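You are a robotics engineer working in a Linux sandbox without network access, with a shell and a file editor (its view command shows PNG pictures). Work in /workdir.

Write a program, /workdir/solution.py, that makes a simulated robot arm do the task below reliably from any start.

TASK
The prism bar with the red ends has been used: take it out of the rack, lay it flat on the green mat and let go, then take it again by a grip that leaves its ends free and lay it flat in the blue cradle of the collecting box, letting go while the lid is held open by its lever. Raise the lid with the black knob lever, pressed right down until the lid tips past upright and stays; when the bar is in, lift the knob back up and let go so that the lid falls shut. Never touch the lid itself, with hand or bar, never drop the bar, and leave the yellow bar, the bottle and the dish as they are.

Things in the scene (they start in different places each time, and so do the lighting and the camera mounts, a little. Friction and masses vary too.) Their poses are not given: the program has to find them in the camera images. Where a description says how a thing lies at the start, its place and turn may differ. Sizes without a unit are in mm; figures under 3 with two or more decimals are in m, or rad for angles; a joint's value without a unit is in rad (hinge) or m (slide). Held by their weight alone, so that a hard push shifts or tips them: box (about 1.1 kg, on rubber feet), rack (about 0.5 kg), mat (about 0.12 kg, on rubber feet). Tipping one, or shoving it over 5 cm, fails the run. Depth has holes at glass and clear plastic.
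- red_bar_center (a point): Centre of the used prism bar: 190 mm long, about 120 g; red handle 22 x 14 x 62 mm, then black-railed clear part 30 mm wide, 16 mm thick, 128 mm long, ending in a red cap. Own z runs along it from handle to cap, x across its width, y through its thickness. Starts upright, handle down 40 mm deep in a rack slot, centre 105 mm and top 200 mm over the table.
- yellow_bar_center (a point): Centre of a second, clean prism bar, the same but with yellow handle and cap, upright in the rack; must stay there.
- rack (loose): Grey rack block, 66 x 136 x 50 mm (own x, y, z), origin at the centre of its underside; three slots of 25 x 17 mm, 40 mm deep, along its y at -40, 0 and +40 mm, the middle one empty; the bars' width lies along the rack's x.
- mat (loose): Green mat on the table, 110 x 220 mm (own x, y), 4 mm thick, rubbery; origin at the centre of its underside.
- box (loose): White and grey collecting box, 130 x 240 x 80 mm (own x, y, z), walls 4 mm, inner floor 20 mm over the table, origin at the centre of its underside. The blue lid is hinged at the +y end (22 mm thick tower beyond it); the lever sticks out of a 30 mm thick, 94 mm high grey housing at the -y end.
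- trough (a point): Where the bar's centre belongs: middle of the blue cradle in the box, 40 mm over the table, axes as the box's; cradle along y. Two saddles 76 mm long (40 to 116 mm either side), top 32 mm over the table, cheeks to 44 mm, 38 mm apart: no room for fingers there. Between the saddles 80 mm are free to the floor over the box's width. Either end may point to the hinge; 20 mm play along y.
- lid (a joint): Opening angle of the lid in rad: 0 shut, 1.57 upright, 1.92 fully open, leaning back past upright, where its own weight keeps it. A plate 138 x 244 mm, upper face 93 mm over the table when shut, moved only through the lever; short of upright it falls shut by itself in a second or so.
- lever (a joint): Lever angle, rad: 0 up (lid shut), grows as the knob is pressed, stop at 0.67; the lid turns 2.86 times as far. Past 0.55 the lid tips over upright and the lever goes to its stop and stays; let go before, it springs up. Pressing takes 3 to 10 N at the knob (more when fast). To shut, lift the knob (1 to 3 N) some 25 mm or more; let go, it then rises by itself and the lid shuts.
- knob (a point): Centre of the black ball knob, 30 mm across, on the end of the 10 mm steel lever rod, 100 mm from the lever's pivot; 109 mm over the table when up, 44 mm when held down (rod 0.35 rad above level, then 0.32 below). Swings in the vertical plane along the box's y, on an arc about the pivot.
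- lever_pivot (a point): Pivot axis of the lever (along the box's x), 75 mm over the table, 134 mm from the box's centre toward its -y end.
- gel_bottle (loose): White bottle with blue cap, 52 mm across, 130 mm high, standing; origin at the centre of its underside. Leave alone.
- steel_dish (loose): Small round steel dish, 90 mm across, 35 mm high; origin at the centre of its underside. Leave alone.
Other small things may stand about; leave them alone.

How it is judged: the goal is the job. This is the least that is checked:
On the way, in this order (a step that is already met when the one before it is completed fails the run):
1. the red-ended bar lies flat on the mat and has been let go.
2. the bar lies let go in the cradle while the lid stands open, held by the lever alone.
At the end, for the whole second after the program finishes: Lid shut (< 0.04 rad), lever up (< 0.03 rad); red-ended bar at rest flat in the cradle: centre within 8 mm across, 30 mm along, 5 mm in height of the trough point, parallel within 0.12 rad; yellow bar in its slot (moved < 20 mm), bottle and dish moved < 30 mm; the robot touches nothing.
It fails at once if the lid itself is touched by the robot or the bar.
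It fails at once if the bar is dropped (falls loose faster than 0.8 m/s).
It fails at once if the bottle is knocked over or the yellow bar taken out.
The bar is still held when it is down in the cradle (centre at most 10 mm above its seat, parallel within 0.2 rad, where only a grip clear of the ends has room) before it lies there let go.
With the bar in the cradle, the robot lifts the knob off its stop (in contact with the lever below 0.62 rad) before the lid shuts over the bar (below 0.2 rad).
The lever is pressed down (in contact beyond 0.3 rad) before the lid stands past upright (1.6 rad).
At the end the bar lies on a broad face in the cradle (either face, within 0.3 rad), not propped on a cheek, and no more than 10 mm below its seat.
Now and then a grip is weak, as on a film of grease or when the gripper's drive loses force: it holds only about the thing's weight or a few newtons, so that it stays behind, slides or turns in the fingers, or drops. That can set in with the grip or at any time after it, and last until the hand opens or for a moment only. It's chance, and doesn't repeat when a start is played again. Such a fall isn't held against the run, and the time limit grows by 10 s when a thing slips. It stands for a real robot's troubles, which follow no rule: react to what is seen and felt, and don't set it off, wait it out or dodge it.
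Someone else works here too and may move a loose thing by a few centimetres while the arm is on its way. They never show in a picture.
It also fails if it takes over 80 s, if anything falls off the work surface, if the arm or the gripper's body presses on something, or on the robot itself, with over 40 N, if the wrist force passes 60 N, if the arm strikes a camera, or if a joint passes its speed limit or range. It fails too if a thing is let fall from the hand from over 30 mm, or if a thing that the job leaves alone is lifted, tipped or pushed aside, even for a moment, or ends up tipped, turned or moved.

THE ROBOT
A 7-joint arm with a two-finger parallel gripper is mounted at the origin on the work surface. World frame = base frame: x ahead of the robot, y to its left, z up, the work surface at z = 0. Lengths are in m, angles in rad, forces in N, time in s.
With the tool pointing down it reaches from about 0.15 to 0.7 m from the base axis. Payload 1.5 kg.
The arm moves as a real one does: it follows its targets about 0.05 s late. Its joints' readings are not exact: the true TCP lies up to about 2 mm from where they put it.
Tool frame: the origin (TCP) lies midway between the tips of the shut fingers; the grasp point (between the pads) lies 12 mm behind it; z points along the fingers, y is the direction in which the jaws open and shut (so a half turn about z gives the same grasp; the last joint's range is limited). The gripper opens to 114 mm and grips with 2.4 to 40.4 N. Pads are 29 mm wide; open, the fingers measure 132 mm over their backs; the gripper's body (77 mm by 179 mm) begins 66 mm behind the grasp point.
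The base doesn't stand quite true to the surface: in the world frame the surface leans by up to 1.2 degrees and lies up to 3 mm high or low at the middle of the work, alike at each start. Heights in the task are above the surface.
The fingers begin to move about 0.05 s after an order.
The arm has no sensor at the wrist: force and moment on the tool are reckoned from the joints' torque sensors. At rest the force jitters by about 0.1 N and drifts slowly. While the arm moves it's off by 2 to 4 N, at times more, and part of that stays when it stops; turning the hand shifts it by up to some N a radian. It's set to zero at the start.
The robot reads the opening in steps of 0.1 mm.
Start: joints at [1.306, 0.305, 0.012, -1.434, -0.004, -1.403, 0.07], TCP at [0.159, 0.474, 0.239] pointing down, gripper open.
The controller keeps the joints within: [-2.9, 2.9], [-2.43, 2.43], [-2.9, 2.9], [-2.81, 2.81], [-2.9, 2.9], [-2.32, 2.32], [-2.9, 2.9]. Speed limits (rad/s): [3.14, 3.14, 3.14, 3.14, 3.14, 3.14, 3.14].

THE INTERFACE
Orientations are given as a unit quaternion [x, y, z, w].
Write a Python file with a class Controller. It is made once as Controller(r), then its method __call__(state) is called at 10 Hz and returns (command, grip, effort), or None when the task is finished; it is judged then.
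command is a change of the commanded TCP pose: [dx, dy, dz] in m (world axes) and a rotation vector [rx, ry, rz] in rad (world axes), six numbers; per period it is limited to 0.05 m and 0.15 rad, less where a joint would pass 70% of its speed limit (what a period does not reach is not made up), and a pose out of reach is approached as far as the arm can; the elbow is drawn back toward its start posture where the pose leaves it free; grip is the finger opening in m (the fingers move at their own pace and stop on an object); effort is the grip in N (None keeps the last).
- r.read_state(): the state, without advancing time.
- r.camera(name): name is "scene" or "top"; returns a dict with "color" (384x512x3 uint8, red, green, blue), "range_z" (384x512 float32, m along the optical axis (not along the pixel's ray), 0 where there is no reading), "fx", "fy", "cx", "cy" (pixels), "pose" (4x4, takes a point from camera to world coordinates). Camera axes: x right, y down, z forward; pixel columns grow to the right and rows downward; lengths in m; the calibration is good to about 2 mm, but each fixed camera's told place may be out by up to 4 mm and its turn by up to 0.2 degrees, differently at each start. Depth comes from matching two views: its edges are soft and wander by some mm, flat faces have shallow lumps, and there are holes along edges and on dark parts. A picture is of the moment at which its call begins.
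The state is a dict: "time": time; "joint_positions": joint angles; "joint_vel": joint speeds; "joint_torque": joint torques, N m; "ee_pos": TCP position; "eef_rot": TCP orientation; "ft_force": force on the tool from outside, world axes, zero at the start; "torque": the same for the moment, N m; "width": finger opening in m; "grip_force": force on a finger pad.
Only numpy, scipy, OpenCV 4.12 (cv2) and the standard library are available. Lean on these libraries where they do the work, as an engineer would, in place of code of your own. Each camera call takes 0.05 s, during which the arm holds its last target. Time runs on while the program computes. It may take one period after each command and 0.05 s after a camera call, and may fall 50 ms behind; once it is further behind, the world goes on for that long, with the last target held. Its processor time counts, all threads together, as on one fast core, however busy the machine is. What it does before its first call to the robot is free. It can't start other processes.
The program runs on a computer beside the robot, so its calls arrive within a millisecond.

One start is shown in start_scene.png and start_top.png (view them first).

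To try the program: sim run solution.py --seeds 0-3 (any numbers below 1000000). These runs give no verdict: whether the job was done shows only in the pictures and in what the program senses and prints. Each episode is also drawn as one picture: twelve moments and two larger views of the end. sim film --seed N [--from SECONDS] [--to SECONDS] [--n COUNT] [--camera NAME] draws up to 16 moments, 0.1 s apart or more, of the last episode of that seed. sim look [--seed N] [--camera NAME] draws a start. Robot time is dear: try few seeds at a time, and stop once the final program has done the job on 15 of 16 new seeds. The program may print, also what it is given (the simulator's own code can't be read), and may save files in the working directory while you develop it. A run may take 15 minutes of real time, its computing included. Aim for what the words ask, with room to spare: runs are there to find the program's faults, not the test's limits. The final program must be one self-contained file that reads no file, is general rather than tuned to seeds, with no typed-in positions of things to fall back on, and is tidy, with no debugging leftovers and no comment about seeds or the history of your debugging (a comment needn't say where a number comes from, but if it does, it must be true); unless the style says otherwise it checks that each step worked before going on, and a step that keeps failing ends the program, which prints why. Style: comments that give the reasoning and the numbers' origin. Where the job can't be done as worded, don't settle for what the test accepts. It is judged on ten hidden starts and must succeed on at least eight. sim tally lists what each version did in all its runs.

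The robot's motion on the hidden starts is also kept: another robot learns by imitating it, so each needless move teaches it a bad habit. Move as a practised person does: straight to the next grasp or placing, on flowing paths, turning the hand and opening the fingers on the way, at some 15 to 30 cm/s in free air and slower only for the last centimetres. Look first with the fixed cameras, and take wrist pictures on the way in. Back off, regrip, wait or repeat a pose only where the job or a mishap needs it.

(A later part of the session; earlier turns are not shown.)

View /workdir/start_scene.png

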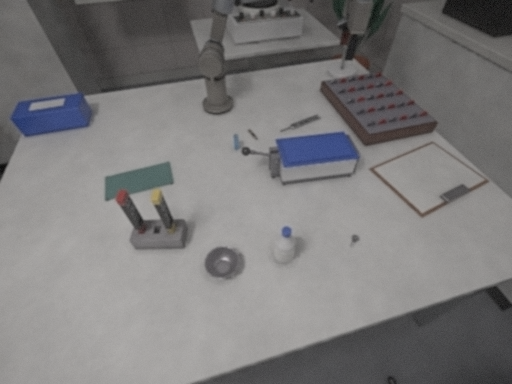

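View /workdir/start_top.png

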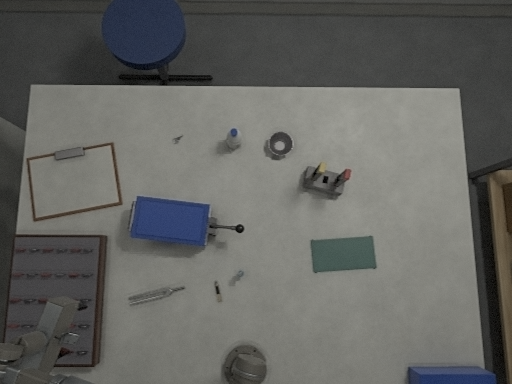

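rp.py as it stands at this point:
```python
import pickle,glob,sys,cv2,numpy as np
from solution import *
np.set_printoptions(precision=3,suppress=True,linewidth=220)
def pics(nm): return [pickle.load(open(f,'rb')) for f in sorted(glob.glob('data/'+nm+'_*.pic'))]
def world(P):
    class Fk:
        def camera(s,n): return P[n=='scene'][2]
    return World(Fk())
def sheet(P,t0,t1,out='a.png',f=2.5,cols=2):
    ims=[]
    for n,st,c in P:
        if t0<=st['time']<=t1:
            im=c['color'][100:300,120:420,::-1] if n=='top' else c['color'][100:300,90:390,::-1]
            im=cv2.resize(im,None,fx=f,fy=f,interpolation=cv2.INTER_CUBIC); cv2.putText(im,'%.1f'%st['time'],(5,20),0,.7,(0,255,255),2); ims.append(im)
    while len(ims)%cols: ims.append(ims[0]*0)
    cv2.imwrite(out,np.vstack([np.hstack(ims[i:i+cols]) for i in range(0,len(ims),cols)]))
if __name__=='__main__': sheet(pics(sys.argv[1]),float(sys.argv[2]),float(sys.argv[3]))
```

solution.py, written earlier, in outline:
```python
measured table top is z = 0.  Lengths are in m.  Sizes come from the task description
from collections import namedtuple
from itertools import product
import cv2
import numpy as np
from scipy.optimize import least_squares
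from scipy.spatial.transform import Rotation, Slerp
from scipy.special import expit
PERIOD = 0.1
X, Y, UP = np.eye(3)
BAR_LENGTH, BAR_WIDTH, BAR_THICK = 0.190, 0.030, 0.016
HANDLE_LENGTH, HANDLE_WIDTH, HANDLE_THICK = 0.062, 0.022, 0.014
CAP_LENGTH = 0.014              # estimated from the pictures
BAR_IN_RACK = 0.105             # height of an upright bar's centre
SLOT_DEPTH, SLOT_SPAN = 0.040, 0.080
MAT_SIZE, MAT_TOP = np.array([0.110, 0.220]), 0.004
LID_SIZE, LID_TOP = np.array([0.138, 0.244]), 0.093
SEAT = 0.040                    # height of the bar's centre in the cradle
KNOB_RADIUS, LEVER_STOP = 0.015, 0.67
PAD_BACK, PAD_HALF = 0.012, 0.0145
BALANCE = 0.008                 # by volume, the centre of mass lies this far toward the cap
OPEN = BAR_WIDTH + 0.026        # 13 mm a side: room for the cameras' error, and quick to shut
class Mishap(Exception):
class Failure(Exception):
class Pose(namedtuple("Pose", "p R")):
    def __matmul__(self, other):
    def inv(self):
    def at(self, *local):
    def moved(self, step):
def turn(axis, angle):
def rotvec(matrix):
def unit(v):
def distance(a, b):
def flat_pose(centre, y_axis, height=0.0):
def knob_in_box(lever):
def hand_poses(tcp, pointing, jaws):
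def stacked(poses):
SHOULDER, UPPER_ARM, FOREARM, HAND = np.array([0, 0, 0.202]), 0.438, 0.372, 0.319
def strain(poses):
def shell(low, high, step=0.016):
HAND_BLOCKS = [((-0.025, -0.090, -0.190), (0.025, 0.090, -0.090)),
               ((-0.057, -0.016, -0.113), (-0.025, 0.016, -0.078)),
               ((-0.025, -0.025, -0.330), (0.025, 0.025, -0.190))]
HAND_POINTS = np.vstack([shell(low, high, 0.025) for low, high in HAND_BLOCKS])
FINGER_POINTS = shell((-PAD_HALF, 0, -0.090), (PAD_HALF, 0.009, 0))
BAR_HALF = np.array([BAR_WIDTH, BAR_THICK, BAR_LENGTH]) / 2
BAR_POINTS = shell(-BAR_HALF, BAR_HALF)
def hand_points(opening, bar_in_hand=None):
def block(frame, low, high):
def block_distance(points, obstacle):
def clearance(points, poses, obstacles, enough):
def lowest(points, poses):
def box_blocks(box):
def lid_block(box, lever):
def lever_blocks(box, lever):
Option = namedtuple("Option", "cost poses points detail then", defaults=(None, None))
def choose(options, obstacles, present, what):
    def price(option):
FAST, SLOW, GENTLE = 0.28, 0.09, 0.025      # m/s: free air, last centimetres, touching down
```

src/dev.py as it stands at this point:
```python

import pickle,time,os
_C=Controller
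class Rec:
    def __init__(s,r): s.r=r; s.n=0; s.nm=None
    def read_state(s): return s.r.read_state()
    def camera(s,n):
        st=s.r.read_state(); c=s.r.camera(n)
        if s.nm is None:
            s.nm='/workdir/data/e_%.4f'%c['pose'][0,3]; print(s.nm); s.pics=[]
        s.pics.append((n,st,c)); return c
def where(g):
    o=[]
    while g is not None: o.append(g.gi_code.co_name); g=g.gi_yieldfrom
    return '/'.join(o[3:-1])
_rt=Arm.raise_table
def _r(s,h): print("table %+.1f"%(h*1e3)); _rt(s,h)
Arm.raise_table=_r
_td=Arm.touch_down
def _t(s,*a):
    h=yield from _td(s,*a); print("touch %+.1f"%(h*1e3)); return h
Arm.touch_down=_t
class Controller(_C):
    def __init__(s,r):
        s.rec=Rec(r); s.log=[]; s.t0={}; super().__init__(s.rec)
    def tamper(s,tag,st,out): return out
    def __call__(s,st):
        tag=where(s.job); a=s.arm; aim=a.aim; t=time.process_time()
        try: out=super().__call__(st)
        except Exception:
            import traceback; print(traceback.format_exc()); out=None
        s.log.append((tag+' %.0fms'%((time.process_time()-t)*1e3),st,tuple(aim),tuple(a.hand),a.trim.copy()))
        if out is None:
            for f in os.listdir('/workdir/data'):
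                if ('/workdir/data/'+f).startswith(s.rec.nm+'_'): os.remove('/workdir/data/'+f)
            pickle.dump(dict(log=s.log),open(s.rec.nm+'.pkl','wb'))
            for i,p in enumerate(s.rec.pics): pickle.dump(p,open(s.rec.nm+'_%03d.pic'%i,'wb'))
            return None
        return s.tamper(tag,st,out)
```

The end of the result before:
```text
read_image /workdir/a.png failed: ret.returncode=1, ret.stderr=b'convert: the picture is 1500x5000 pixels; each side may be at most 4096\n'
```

```bash
cd /workdir && python3 rp.py e_0.3408 13 15
```

View /workdir/a.png

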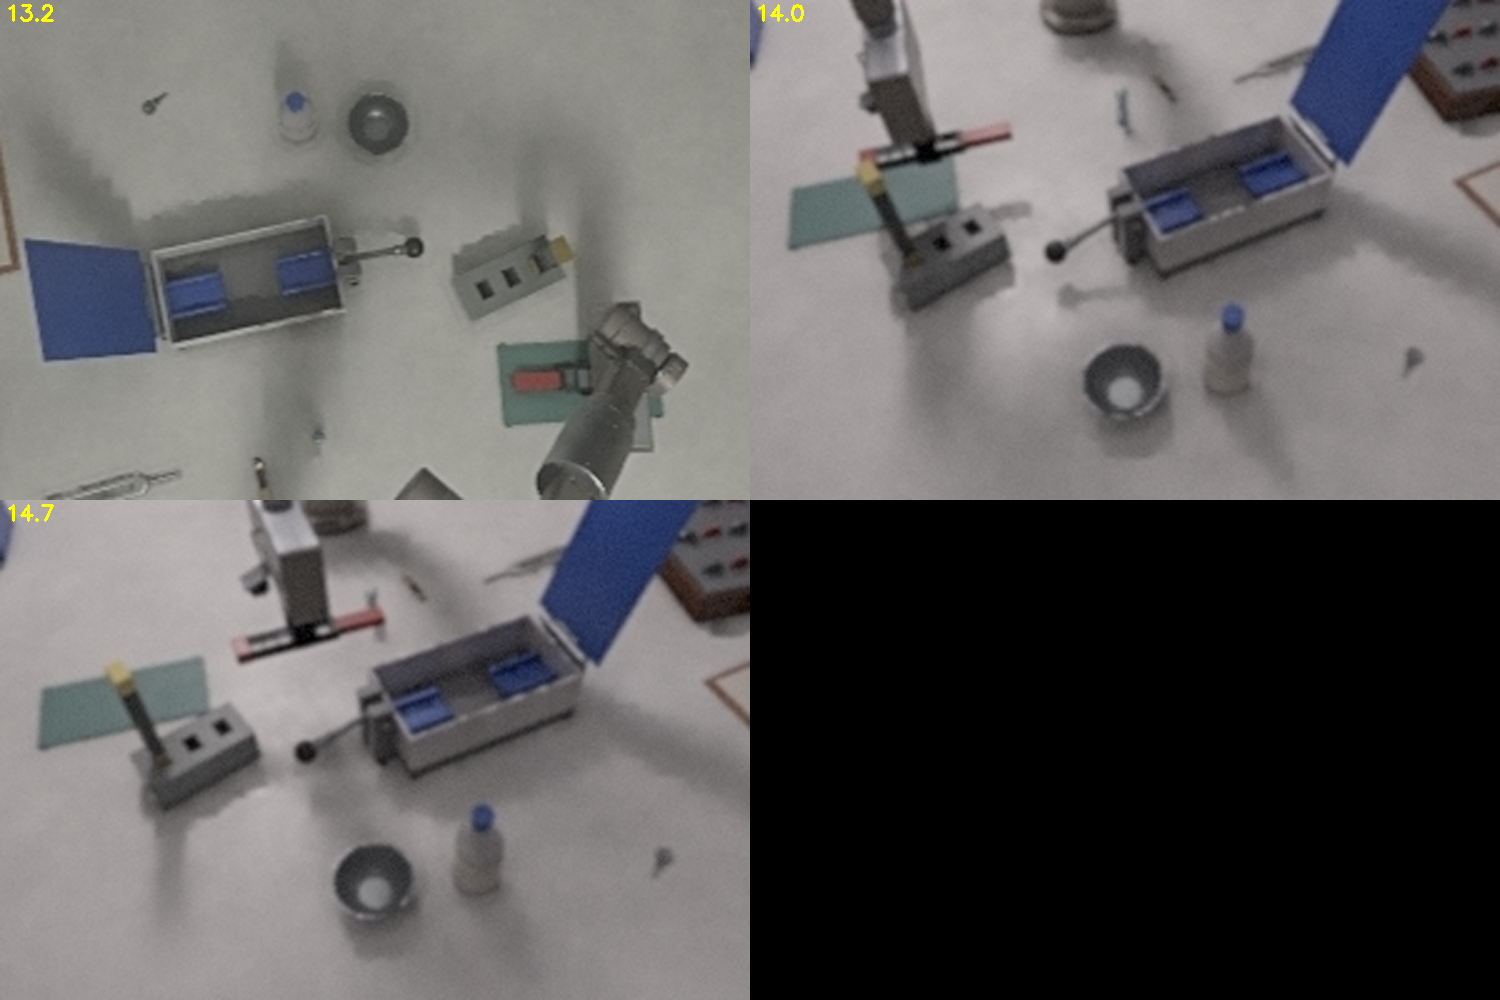

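```bash
cd /workdir && python3 rp.py e_0.3486 13 14.2; python3 show.py data/e_0.3401.pkl 3.0 5.2 | cut -c1-190; python3 show.py data/e_0.3401.pkl 10.3 11.9 | cut -c1-190;  python3 show.py data/e_0.3401.pkl 16 17.8 | cut -c1-190; cat show.py; ls data/*.pkl | wc -l
```

View /workdir/a.png

```text
3.04 follow 0ms [439.0  43.7 116.3] [0.4 1.6 3.0] b [-0.6  0.3 -3.8] F [-2.5  0.8  9.5] w 0.4 g 4.1
3.14 follow 0ms [438.8  41.2 110.1] [0.5 1.4 3.5] b [-0.6  0.3 -3.8] F [-2.3  0.8  8.0] w 0.4 g 3.6
3.24 follow 0ms [438.6  39.2 103.7] [0.4 1.0 3.6] b [-0.6  0.3 -3.8] F [-2.0  1.0  5.4] w 0.4 g 3.5
3.34 follow 0ms [438.4  37.5  97.2] [0.4 0.5 3.5] b [-0.6  0.3 -3.8] F [-3.5  1.1  7.8] w 0.4 g 3.3
3.44 follow 0ms [438.3  36.3  90.6] [0.4 0.1 3.4] b [-0.6  0.3 -3.8] F [-1.9  0.3  7.2] w 0.4 g 3.0
3.54 follow 1ms [438.3  35.5  83.9] [ 0.4 -0.3  3.3] b [-0.6  0.3 -3.8] F [-2.4 -1.2  5.8] w 0.4 g 2.7
3.64 follow 0ms [438.2  35.1  77.2] [ 0.4 -0.7  3.1] b [-0.6  0.3 -3.8] F [-0.4 -0.5  6.3] w 0.4 g 2.4
3.74 follow 0ms [438.2  35.2  71.8] [ 0.3 -1.1  2.0] b [-0.6  0.3 -3.8] F [-1.3 -0.2  3.6] w 0.4 g 1.7
3.84 follow 0ms [438.3  35.4  67.2] [ 0.3 -1.2  1.0] b [-0.6  0.3 -3.8] F [ 0.1 -0.4  3.2] w 0.4 g 1.0
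3.94 _t/touch_down 0ms [438.3  36.4  64.7] [ 0.2 -1.8 -0.5] b [-0.7  0.6 -3.8] F [-0.8 -1.2 -0.1] w 0.4 g 0.0
4.04 _t/touch_down 0ms [438.3  36.4  62.2] [ 0.2 -1.1 -0.5] b [-0.8  0.9 -3.8] F [-0.8 -0.3 -0.3] w 0.4 g 0.0
4.14 _t/touch_down 1ms [438.3  36.4  59.7] [ 0.2 -0.3 -0.4] b [-0.8  1.0 -3.8] F [ 0.1 -0.3  0.1] w 0.4 g 0.0
4.24 _t/touch_down 0ms [438.3  36.4  57.2] [ 0.2 -0.3 -0.3] b [-0.9  1.0 -3.8] F [-0.7 -0.4  0.1] w 0.4 g 0.0
4.34 _t/touch_down 0ms [438.3  36.4  54.7] [ 0.3 -0.3  0.3] b [-0.9  1.1 -3.8] F [-1.1 -1.2  7.1] w 0.4 g 2.9
4.44 _t/touch_down 1ms [438.3  36.4  56.5] [ 0.3 -0.3  1.8] b [-0.9  1.1 -3.8] F [-3.0 -0.3 11.0] w 0.4 g 4.7
4.54 leave_knob/shift/follow 0ms [438.3  36.4  64.3] [ 0.2 -0.3 -5.3] b [-0.9  1.1 -3.8] F [-1.7 -0.8  1.0] w 0.4 g 0.3
4.64 leave_knob/shift/follow 1ms [438.3  36.4  76.6] [ -3.8  -1.0 -11.3] b [-0.9  1.1 -3.8] F [ 0.5 -0.7 -1.3] w 0.4 g 0.0
4.74 leave_knob/shift/follow 23ms [438.3  36.4  95.0] [ -3.5  -1.2 -14.1] b [-0.9  1.1 -3.8] F [ 0.8  1.0 -0.3] w 0.4 g 0.0
4.89 take_bar/travel/follow 0ms [440.7  34.5 104.9] [-2.4 -0.3 -8.7] b [-0.9  1.2 -3.5] F [-0.7 -0.0 -1.4] w 3.0 g 0.0
4.99 take_bar/travel/follow 0ms [448.1  28.2 114.7] [-6.0  0.4 -8.0] b [-0.7  1.3 -3.3] F [-0.3  0.1  0.2] w 12.8 g 0.0
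5.09 take_bar/travel/follow 0ms [460.1  17.9 123.5] [-7.7  2.1 -6.0] b [-0.6  1.4 -3.2] F [-0.4 -0.5  0.2] w 23.9 g 0.0
5.19 take_bar/travel/follow 0ms [474.8   5.3 130.7] [-7.8  4.7 -3.6] b [-0.5  1.4 -3.2] F [ 0.4 -1.1  0.3] w 35.1 g 0.0
10.49 lay_on_mat/_t/touch_down/follow 0ms [ 420.4 -351.3   39.4] [2.2 0.1 6.1] b [ 1.5  4.6 -4.3] F [-0.6 -1.8 -1.5] w 29.5 g 40.0
10.59 lay_on_mat/_t/touch_down/follow 0ms [ 420.4 -351.3   29.4] [7.3 3.9 6.0] b [-0.3  3.6 -4.8] F [ 1.0 -0.2 -1.7] w 29.5 g 40.0
10.69 lay_on_mat/_t/touch_down/follow 1ms [ 420.4 -351.3   22.5] [3.7 3.0 2.1] b [-1.2  2.8 -4.6] F [ 1.0 -0.7 -2.4] w 29.5 g 40.0
10.79 lay_on_mat/_t/touch_down 0ms [ 420.4 -351.3   20.0] [ 0.4  1.4 -1.1] b [-1.3  2.5 -4.6] F [ 0.8 -2.0  0.3] w 29.5 g 40.0
10.89 lay_on_mat/_t/touch_down 0ms [ 420.4 -351.3   17.5] [0.3 1.4 1.3] b [-1.4  2.1 -4.6] F [-0.3 -3.1  5.7] w 29.5 g 40.0
10.99 lay_on_mat/_t/touch_down 0ms [ 420.4 -351.3   20.2] [ 0.3  1.4 -1.5] b [-1.4  2.1 -4.6] F [-1.0 -2.2  4.7] w 29.5 g 40.0
11.09 lay_on_mat/release/wait 0ms [ 420.4 -351.3   20.2] [ 0.6  0.3 -2.8] b [-1.4  2.1 -4.6] F [ 1.0 -2.0 -2.2] w 31.9 g 0.0
11.19 lay_on_mat/release/wait 9ms [ 420.4 -351.3   20.2] [-0.1 -0.1 -3.1] b [-1.4  2.1 -4.6] F [ 1.5 -3.4 -0.8] w 41.7 g 0.0
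11.29 take_bar/travel/follow 0ms [ 420.4 -351.4   23.8] [-0.9  0.6 -6.6] b [-1.2  2.0 -3.3] F [ 1.4 -1.1 -1.1] w 52.4 g 0.0
11.39 take_bar/travel/follow 0ms [ 420.4 -351.8   31.2] [-2.7  1.2 -9.5] b [-1.1  1.9 -3.0] F [-0.1  0.3 -3.2] w 55.6 g 0.0
11.49 take_bar/travel/follow 1ms [ 420.4 -352.8   38.6] [-4.5 -1.8 -8.3] b [-0.8  2.0 -2.7] F [-0.1 -2.4 -0.5] w 56.0 g 0.0
11.59 take_bar/travel/follow 0ms [ 420.4 -354.2   45.2] [-3.4 -1.1 -7.1] b [-0.7  2.1 -2.5] F [-0.0 -0.1 -1.7] w 56.0 g 0.0
11.69 take_bar/travel/follow 0ms [ 420.5 -355.9   49.7] [-1.7 -0.1 -4.9] b [-0.6  2.1 -2.3] F [ 0.4 -0.2 -0.3] w 56.0 g 0.0
11.79 take_bar/travel/follow 0ms [ 420.5 -357.5   51.5] [ 1.6  3.3 -2.7] b [-0.7  2.0 -2.2] F [ 0.3 -1.7  0.3] w 56.0 g 0.0
11.89 take_bar/travel/follow 0ms [ 420.6 -358.7   50.3] [ 4.6  6.9 -0.7] b [-0.9  1.7 -2.2] F [-0.8 -2.3 -0.4] w 56.0 g 0.0
16.14 lay_in_cradle/_t/touch_down/follow 0ms [457.6 260.3 101.0] [0.8 1.6 5.0] b [-1.2  2.6 -4.5] F [-0.1  0.3 -1.3] w 29.8 g 40.0
16.24 lay_in_cradle/_t/touch_down/follow 1ms [457.6 260.3  92.1] [2.8 0.5 3.6] b [-1.9  2.5 -4.5] F [1.3 0.1 0.1] w 29.8 g 40.0
16.34 lay_in_cradle/_t/touch_down/follow 0ms [457.6 260.3  83.3] [ 1.7 -2.0  2.7] b [-2.4  3.0 -4.3] F [ 0.5 -0.9 -1.9] w 29.8 g 40.0
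16.44 lay_in_cradle/_t/touch_down/follow 0ms [457.6 260.3  74.4] [-0.8 -0.8  2.4] b [-2.2  3.2 -4.0] F [ 0.6 -0.1 -0.4] w 29.8 g 40.0
16.54 lay_in_cradle/_t/touch_down/follow 0ms [457.6 260.3  65.5] [-1.6  1.5  2.5] b [-1.8  2.8 -3.7] F [ 1.0 -0.7 -0.6] w 29.8 g 40.0
16.64 lay_in_cradle/_t/touch_down/follow 0ms [457.6 260.3  56.7] [-1.3  3.5  2.7] b [-1.4  1.9 -3.5] F [ 1.3 -0.3 -0.9] w 29.8 g 40.0
16.74 lay_in_cradle/_t/touch_down/follow 1ms [457.6 260.3  50.9] [-1.0  2.8  1.4] b [-1.2  1.2 -3.3] F [-1.0 -1.0  0.4] w 29.8 g 40.0
16.84 lay_in_cradle/_t/touch_down 0ms [457.6 260.3  48.4] [-0.6  0.4 -0.1] b [-1.0  1.1 -3.3] F [ 0.6 -1.5 -0.0] w 29.8 g 40.0
16.94 lay_in_cradle/_t/touch_down 0ms [457.6 260.3  45.9] [ 0.8 -1.3  0.5] b [-1.2  1.5 -3.3] F [ 0.4  0.7 -0.8] w 29.8 g 40.0
17.04 lay_in_cradle/_t/touch_down 0ms [457.6 260.3  43.4] [ 1.4 -1.7  0.6] b [-1.6  1.9 -3.3] F [ 0.6 -1.2 -1.3] w 29.8 g 40.0
17.14 lay_in_cradle/_t/touch_down 0ms [457.6 260.3  40.9] [ 0.4 -0.4  0.5] b [-1.7  2.0 -3.3] F [-0.1 -1.3 -0.5] w 29.8 g 40.0
17.24 lay_in_cradle/_t/touch_down 1ms [457.6 260.3  38.4] [0.8 0.1 1.6] b [-1.9  2.0 -3.3] F [-1.6 -3.0  4.2] w 29.8 g 40.0
17.34 lay_in_cradle/_t/touch_down 0ms [457.6 260.3  41.5] [ 0.9  0.3 -1.7] b [-1.9  2.0 -3.3] F [-0.7 -3.3  4.2] w 29.8 g 40.0
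17.44 lay_in_cradle/release/wait 0ms [457.6 260.3  41.5] [-1.9 -0.1 -2.4] b [-1.9  2.0 -3.3] F [ 0.5 -0.8 -2.3] w 32.2 g 0.0
17.54 lay_in_cradle/release/wait 0ms [457.6 260.3  41.5] [-3.6 -0.2 -2.2] b [-1.9  2.0 -3.3] F [-1.5 -1.6 -0.8] w 42.0 g 0.0
17.64 lay_in_cradle/shift/follow 0ms [457.6 260.3  44.9] [-3.1  0.4 -5.4] b [-1.1  1.9 -2.3] F [ 0.1 -1.4 -0.5] w 52.6 g 0.0
17.74 lay_in_cradle/shift/follow 0ms [457.6 260.3  53.0] [-3.7 -0.6 -8.1] b [-0.9  1.9 -2.0] F [-0.6 -0.8 -1.1] w 55.6 g 0.0
import pickle,sys,numpy as np
np.set_printoptions(precision=1,suppress=True,linewidth=220,floatmode='fixed')
d=pickle.load(open(sys.argv[1],'rb'))
a,b=(float(x) for x in sys.argv[2:4]) if len(sys.argv)>2 else (0,999)
for tag,st,ref,hand,bias in d['log']:
    if a<=st['time']<=b: print('%.2f'%st['time'],tag,ref[0]*1e3,(hand[0]-ref[0])*1e3,'b',bias[:3]*1e3,'F',st['ft_force'],'w %.1f g %.1f'%(st['width']*1e3,st['grip_force']))
56
```

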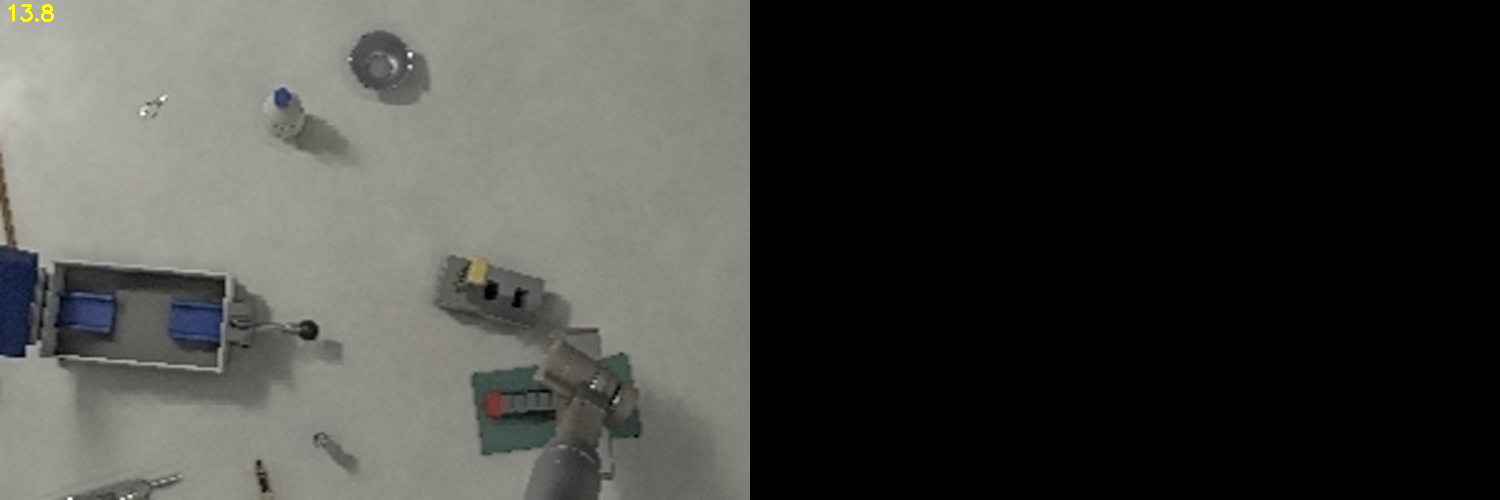

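```bash
cd /workdir && ls -lt --time-style=+%H:%M data/*.pkl | head -40 | awk '{print $6,$7}' | tr '\n' ' '; cat > st.py <<'E'
from rp import *
import solution as S, io, contextlib
class Rb:
    def __init__(s,P): s.P=P; s.t=0
    def read_state(s): return s.P[1][1]
    def camera(s,n):
        k=min((i for i,p in enumerate(s.P) if p[0]==n),key=lambda i:abs(s.P[i][1]['time']-s.t-.02)); return s.P[k][2]
out=[]
otd=Arm.touch_down
def td(s,*a):
    h=yield from otd(s,*a); out.append('touch %+.1f'%(h*1e3)); return h
Arm.touch_down=td
ofp=S.fit_patch
def fp(v,p,g,**k):
    r=ofp(v,p,g,**k)
    if p.colour=='red': out.append('red share %.2f %s'%(r[1],None if r[0] is None else ((g.inv()@r[0]).p[:2]*1e3).round(1)))
    return r
S.fit_patch=fp
for nm in sys.argv[1:]:
    nm=nm[5:-4]; out.clear()
    try:
        rb=Rb(pics(nm)); c=Controller(rb)
        with contextlib.redirect_stdout(io.StringIO()):
            for l in pickle.load(open('data/'+nm+'.pkl','rb'))['log']:
                rb.t=l[1]['time']
                if c(l[1]) is None: break
    except Exception as e: out.append(repr(e))
    print(nm,out)
E
python3 st.py $(ls -t data/e_*.pkl | head -16)
```

```text
08:46 data/e_0.3408.pkl 08:46 data/e_0.3401.pkl 08:46 data/e_0.3225.pkl 08:46 data/e_0.3443.pkl 08:45 data/e_0.3486.pkl 08:45 data/e_0.3421.pkl 08:45 data/e_0.3214.pkl 08:45 data/e_0.3170.pkl 08:44 data/e_0.3502.pkl 08:44 data/e_0.3220.pkl 08:44 data/e_0.3163.pkl 08:43 data/e_0.3515.pkl 08:43 data/e_0.3203.pkl 08:43 data/e_0.3325.pkl 08:41 data/e_0.3455.pkl 08:41 data/e_0.3520.pkl 08:41 data/e_0.3160.pkl 08:41 data/e_0.3552.pkl 08:40 data/e_0.3230.pkl 08:39 data/e_0.3224.pkl 08:35 data/e_0.3540.pkl 08:33 data/e_0.3558.pkl 08:33 data/e_0.3242.pkl 08:32 data/e_0.3307.pkl 08:32 data/e_0.3217.pkl 08:30 data/e_0.3396.pkl 08:30 data/e_0.3353.pkl 08:30 data/e_0.3494.pkl 08:20 data/v1_0.3230.pkl 08:20 data/v1_0.3224.pkl 08:20 data/v1_0.3247.pkl 08:14 data/cap_1799223263357.pkl 08:14 data/cap_1799223261314.pkl 08:14 data/cap_1799223261309.pkl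 08:14 data/cap_1799223261133.pkl 08:14 data/cap_1799223257203.pkl 08:14 data/cap_1799223254704.pkl 08:14 data/cap_1799223254702.pkl 08:14 data/cap_1799223254667.pkl 08:14 data/cap_1799223249542.pkl e_0.3408 ['touch -3.4', 'touch +1.8', 'red share 0.76 [-2.1  2.4]']
e_0.3401 ['touch -3.5', 'touch +4.3', 'red share 0.76 [0.5 2. ]', 'touch +5.1']
e_0.3225 ['touch -3.0', 'touch -3.2', 'red share 0.75 [-0.7 -0.1]', 'touch +0.1']
e_0.3443 ['touch -0.1', 'touch -0.5', 'red share 0.81 [1.7 0.4]', 'touch -0.0']
e_0.3486 ['touch -1.5', 'touch +2.2', 'red share 0.00 None', 'touch +10.3', 'touch +10.9', 'touch -0.9']
e_0.3421 ['touch +1.6', 'touch -0.1', 'red share 0.74 [ 0.3 -0.1]', 'touch +0.3']
e_0.3214 ['touch +6.4', 'touch -0.9', 'red share 0.76 [1.7 0.4]', 'touch +0.0']
e_0.3170 ['touch -1.9', 'touch -0.5', 'red share 0.81 [-3.8  1.5]', 'touch -0.4']
e_0.3502 ['touch +3.9', 'touch +1.3', 'red share 0.77 [3.5 1.5]', 'touch -0.8']
e_0.3220 ['touch +73.0', 'touch +21.7', 'touch -3.9']
e_0.3163 ['touch +80.3', 'touch +29.2', 'touch +94.9', 'touch +30.0', 'touch +115.3', 'touch +17.2']
e_0.3515 ['touch +63.6', 'touch +29.9', 'touch +76.5', 'touch +89.1', 'touch +15.6', 'touch +12.9']
e_0.3203 ['touch +54.4', 'touch +13.2', 'touch +112.0', 'touch +21.0', 'touch +59.9']
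e_0.3325 ['touch +1.1', 'touch +4.1', 'red share 0.50 [-1.3  0.6]', 'touch -0.2']
e_0.3455 ['touch +77.0', 'touch -6.1', 'red share 0.83 [-1.  -0.1]', 'touch +144.6', 'touch +253.0', 'touch +29.3', 'touch +67.3']
e_0.3520 ['touch +59.5', 'touch +29.1', 'red share 0.31 [-1.   0.5]', 'touch +0.2', 'red share 0.92 [-1.5  1.5]', 'touch +0.2']
```

```bash
cd /workdir && python3 show.py data/e_0.3401.pkl 11.9 13.9 | cut -c1-190; cat > t10.py <<'E'
from rp import *
for nm in sys.argv[1:]:
    L=pickle.load(open('data/'+nm+'.pkl','rb'))['log']
    print(nm)
    for i,(tag,st,aim,hand,tr) in enumerate(L):
        if 'release' in tag and 'release' not in L[i-1][0]:
            a,b=L[i-4][1],L[i-1][1]
            R=hand[1]
            print(' ',tag,'dF',R.T@(b['ft_force']-a['ft_force']),'dM',R.T@(b['torque']-a['torque']),'tilt',R[:,2], 'z',hand[0][2])
E
python3 t10.py e_0.3401 e_0.3225 e_0.3443 e_0.3486 e_0.3421 e_0.3214 e_0.3170; python3 rp.py e_0.3401 10 20
```

View /workdir/a.png

```text
11.99 take_bar/travel/follow 0ms [ 420.6 -359.4   46.1] [2.2 8.3 0.8] b [-1.5 -0.3 -2.0] F [-2.0 -0.4 -0.3] w 56.0 g 0.0
12.09 take_bar/travel/follow 49ms [ 420.6 -359.7   40.0] [2.2 7.4 1.4] b [-2.0 -2.1 -1.7] F [-0.8 -0.7  0.6] w 56.0 g 0.0
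12.29 take_bar/follow 0ms [ 418.9 -359.7   30.8] [ 2.1 -0.1  6.5] b [-2.4 -2.1 -2.4] F [-1.1 -0.8  0.5] w 56.0 g 0.0
12.39 take_bar/follow 1ms [ 417.0 -359.8   21.4] [ 2.5 -2.9  6.8] b [-2.8 -1.4 -3.2] F [ 0.3 -0.7  0.8] w 56.0 g 0.0
12.49 take_bar/follow 0ms [ 416.9 -359.8   12.0] [-1.7 -1.4  5.4] b [-2.4 -1.0 -3.6] F [-0.7  1.5  1.0] w 56.0 g 0.0
12.59 take_bar/follow 0ms [ 416.9 -359.8    8.0] [-2.1 -1.5  1.2] b [-1.8 -0.7 -3.5] F [-0.3 -1.1  0.3] w 56.0 g 0.0
12.69 take_bar/close/wait 0ms [ 416.9 -359.8    8.0] [-1.9 -2.1 -1.0] b [-1.4 -0.1 -3.2] F [ 0.2 -0.2  0.5] w 53.5 g 0.0
12.79 take_bar/close/wait 0ms [ 416.9 -359.8    8.0] [-2.0 -2.0 -1.0] b [-0.9  0.4 -3.0] F [0.5 1.0 0.7] w 43.8 g 0.0
12.89 take_bar/close/wait 0ms [ 416.9 -359.8    8.0] [ 1.1 -2.3 -1.1] b [-0.9  0.4 -3.0] F [ 1.1 -0.0 -0.9] w 32.6 g 0.3
12.99 take_bar/close/wait 38ms [ 416.9 -359.8    8.0] [ 0.6 -1.9 -1.1] b [-0.9  0.4 -3.0] F [ 1.1 -1.2 -0.4] w 29.8 g 40.0
13.14 take_bar/lift_lying_bar/shift/follow 0ms [ 416.9 -359.8   13.3] [-1.1 -0.5 -5.8] b [-0.9  0.4 -3.0] F [ 1.7 -2.7 -1.6] w 29.8 g 40.0
13.24 take_bar/lift_lying_bar/shift/follow 9ms [ 416.9 -359.8   28.0] [ -5.0   3.1 -12.6] b [-0.9  0.4 -3.0] F [-0.7  0.3 -1.9] w 29.8 g 40.0
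13.34 lay_in_cradle/travel/follow 0ms [ 417.3 -354.5   36.9] [-1.3 -5.0 -7.3] b [-0.8  0.5 -2.8] F [ 2.0 -1.9 -0.7] w 29.8 g 40.0
13.44 lay_in_cradle/travel/follow 0ms [ 418.2 -340.4   46.5] [ -3.0 -12.9  -5.2] b [-0.7  0.9 -2.7] F [-1.5 -1.0 -0.9] w 29.8 g 40.0
13.54 lay_in_cradle/travel/follow 0ms [ 419.6 -318.8   57.0] [  0.2 -14.0  -4.6] b [-0.7  1.1 -2.7] F [ 0.2 -0.8 -2.1] w 29.8 g 40.0
13.64 lay_in_cradle/travel/follow 1ms [ 421.3 -292.8   67.2] [  1.9 -13.6  -4.2] b [-0.8  1.3 -2.7] F [ 0.1 -2.2 -2.2] w 29.8 g 40.0
13.74 lay_in_cradle/travel/follow 1ms [ 423.1 -266.2   76.3] [  2.8 -11.6  -3.3] b [-1.0  1.3 -2.7] F [-0.0 -1.3 -0.8] w 29.8 g 40.0
13.84 lay_in_cradle/travel/follow 27ms [ 424.8 -239.4   84.6] [  2.0 -11.3  -2.8] b [-1.1  1.4 -2.8] F [-0.5  0.0 -2.4] w 29.8 g 40.0
e_0.3401
  lay_on_mat/release/wait 0ms dF [ 3.249 -2.06  -6.484] dM [ 0.017  0.873 -0.125] tilt [-0.013  0.616 -0.788] z 0.01744912352699218
  lay_in_cradle/release/wait 0ms dF [-2.252 -1.189 -5.479] dM [-0.065  0.27  -0.127] tilt [-0.004 -0.008 -1.   ] z 0.039100223275636545
  release/wait 0ms dF [-1.516 -1.245 -0.919] dM [-0.062  0.091 -0.137] tilt [-0.002 -0.003 -1.   ] z 0.07361593676832225
e_0.3225
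  lay_on_mat/release/wait 0ms dF [ 5.797 -1.255 -6.949] dM [0.198 0.77  0.048] tilt [ 0.064  0.619 -0.783] z 0.013730361266847929
  lay_in_cradle/release/wait 0ms dF [-0.852  0.115 -8.847] dM [ 0.07  -0.135 -0.077] tilt [-0. -0. -1.] z 0.03446115672227037
  release/wait 0ms dF [-2.617  1.294  0.125] dM [ 0.02  -0.396 -0.054] tilt [ 0.002 -0.002 -1.   ] z 0.07373816149801041
e_0.3443
  lay_on_mat/release/wait 0ms dF [ 3.252 -0.022 -3.694] dM [-0.024  0.583  0.039] tilt [ 0.02   0.815 -0.579] z 0.017030064566978805
  lay_in_cradle/release/wait 0ms dF [ 0.496  0.616 -8.053] dM [-0.121 -0.074 -0.01 ] tilt [-0.002 -0.002 -1.   ] z 0.03381824032916815
  release/wait 0ms dF [-2.605 -1.828 -0.223] dM [ 0.203 -0.289 -0.026] tilt [-0.004 -0.006 -1.   ] z 0.07399305929617174
e_0.3486
  lay_on_mat/release/wait 0ms dF [-3.104 -0.745 -0.586] dM [-0.295 -0.363 -0.058] tilt [ 0.062 -0.61  -0.79 ] z 0.01637218647906915
  lay_in_cradle/release/wait 0ms dF [-0.33  -0.113 -9.221] dM [ 0.109 -0.182  0.114] tilt [-0.001 -0.008 -1.   ] z 0.03414086824558893
  release/wait 0ms dF [-2.552  1.013 -0.395] dM [-0.017 -0.09   0.04 ] tilt [-0.    -0.003 -1.   ] z 0.07374565048329695
e_0.3421
  lay_on_mat/release/wait 0ms dF [ 2.981 -1.114 -3.552] dM [-0.145  0.46  -0.032] tilt [ 0.053  0.616 -0.786] z 0.014115101723826871
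  lay_in_cradle/release/wait 0ms dF [ 1.589 -0.632 -6.933] dM [-0.121 -0.292  0.286] tilt [-0.002 -0.002 -1.   ] z 0.03439441914931801
  release/wait 0ms dF [-0.169 -0.729  0.484] dM [-0.051 -0.38   0.212] tilt [-0.001 -0.002 -1.   ] z 0.07368466245850532
e_0.3214
  lay_on_mat/release/wait 1ms dF [ 5.127 -2.205 -5.07 ] dM [-0.214  0.647 -0.125] tilt [ 0.02   0.619 -0.785] z 0.013737636524784342
  lay_in_cradle/release/wait 0ms dF [ 0.225 -0.347 -7.491] dM [0.092 0.031 0.034] tilt [-0.001 -0.002 -1.   ] z 0.034256236995056547
  release/wait 1ms dF [-0.514  0.19  -0.631] dM [ 0.134 -0.149 -0.088] tilt [ 0.    -0.004 -1.   ] z 0.073961794991001
e_0.3170
  lay_on_mat/release/wait 0ms dF [ 3.594  0.041 -1.082] dM [ 0.121  0.788 -0.069] tilt [-0.075  0.813 -0.578] z 0.01688265411220399
  lay_in_cradle/release/wait 0ms dF [ 0.166 -1.535 -8.328] dM [ 0.267 -0.219  0.083] tilt [-0. -0. -1.] z 0.0340194965031769
  release/wait 0ms dF [-0.881  0.356 -0.23 ] dM [ 0.181 -0.178 -0.191] tilt [ 0.001 -0.004 -1.   ] z 0.07389194192229792
```

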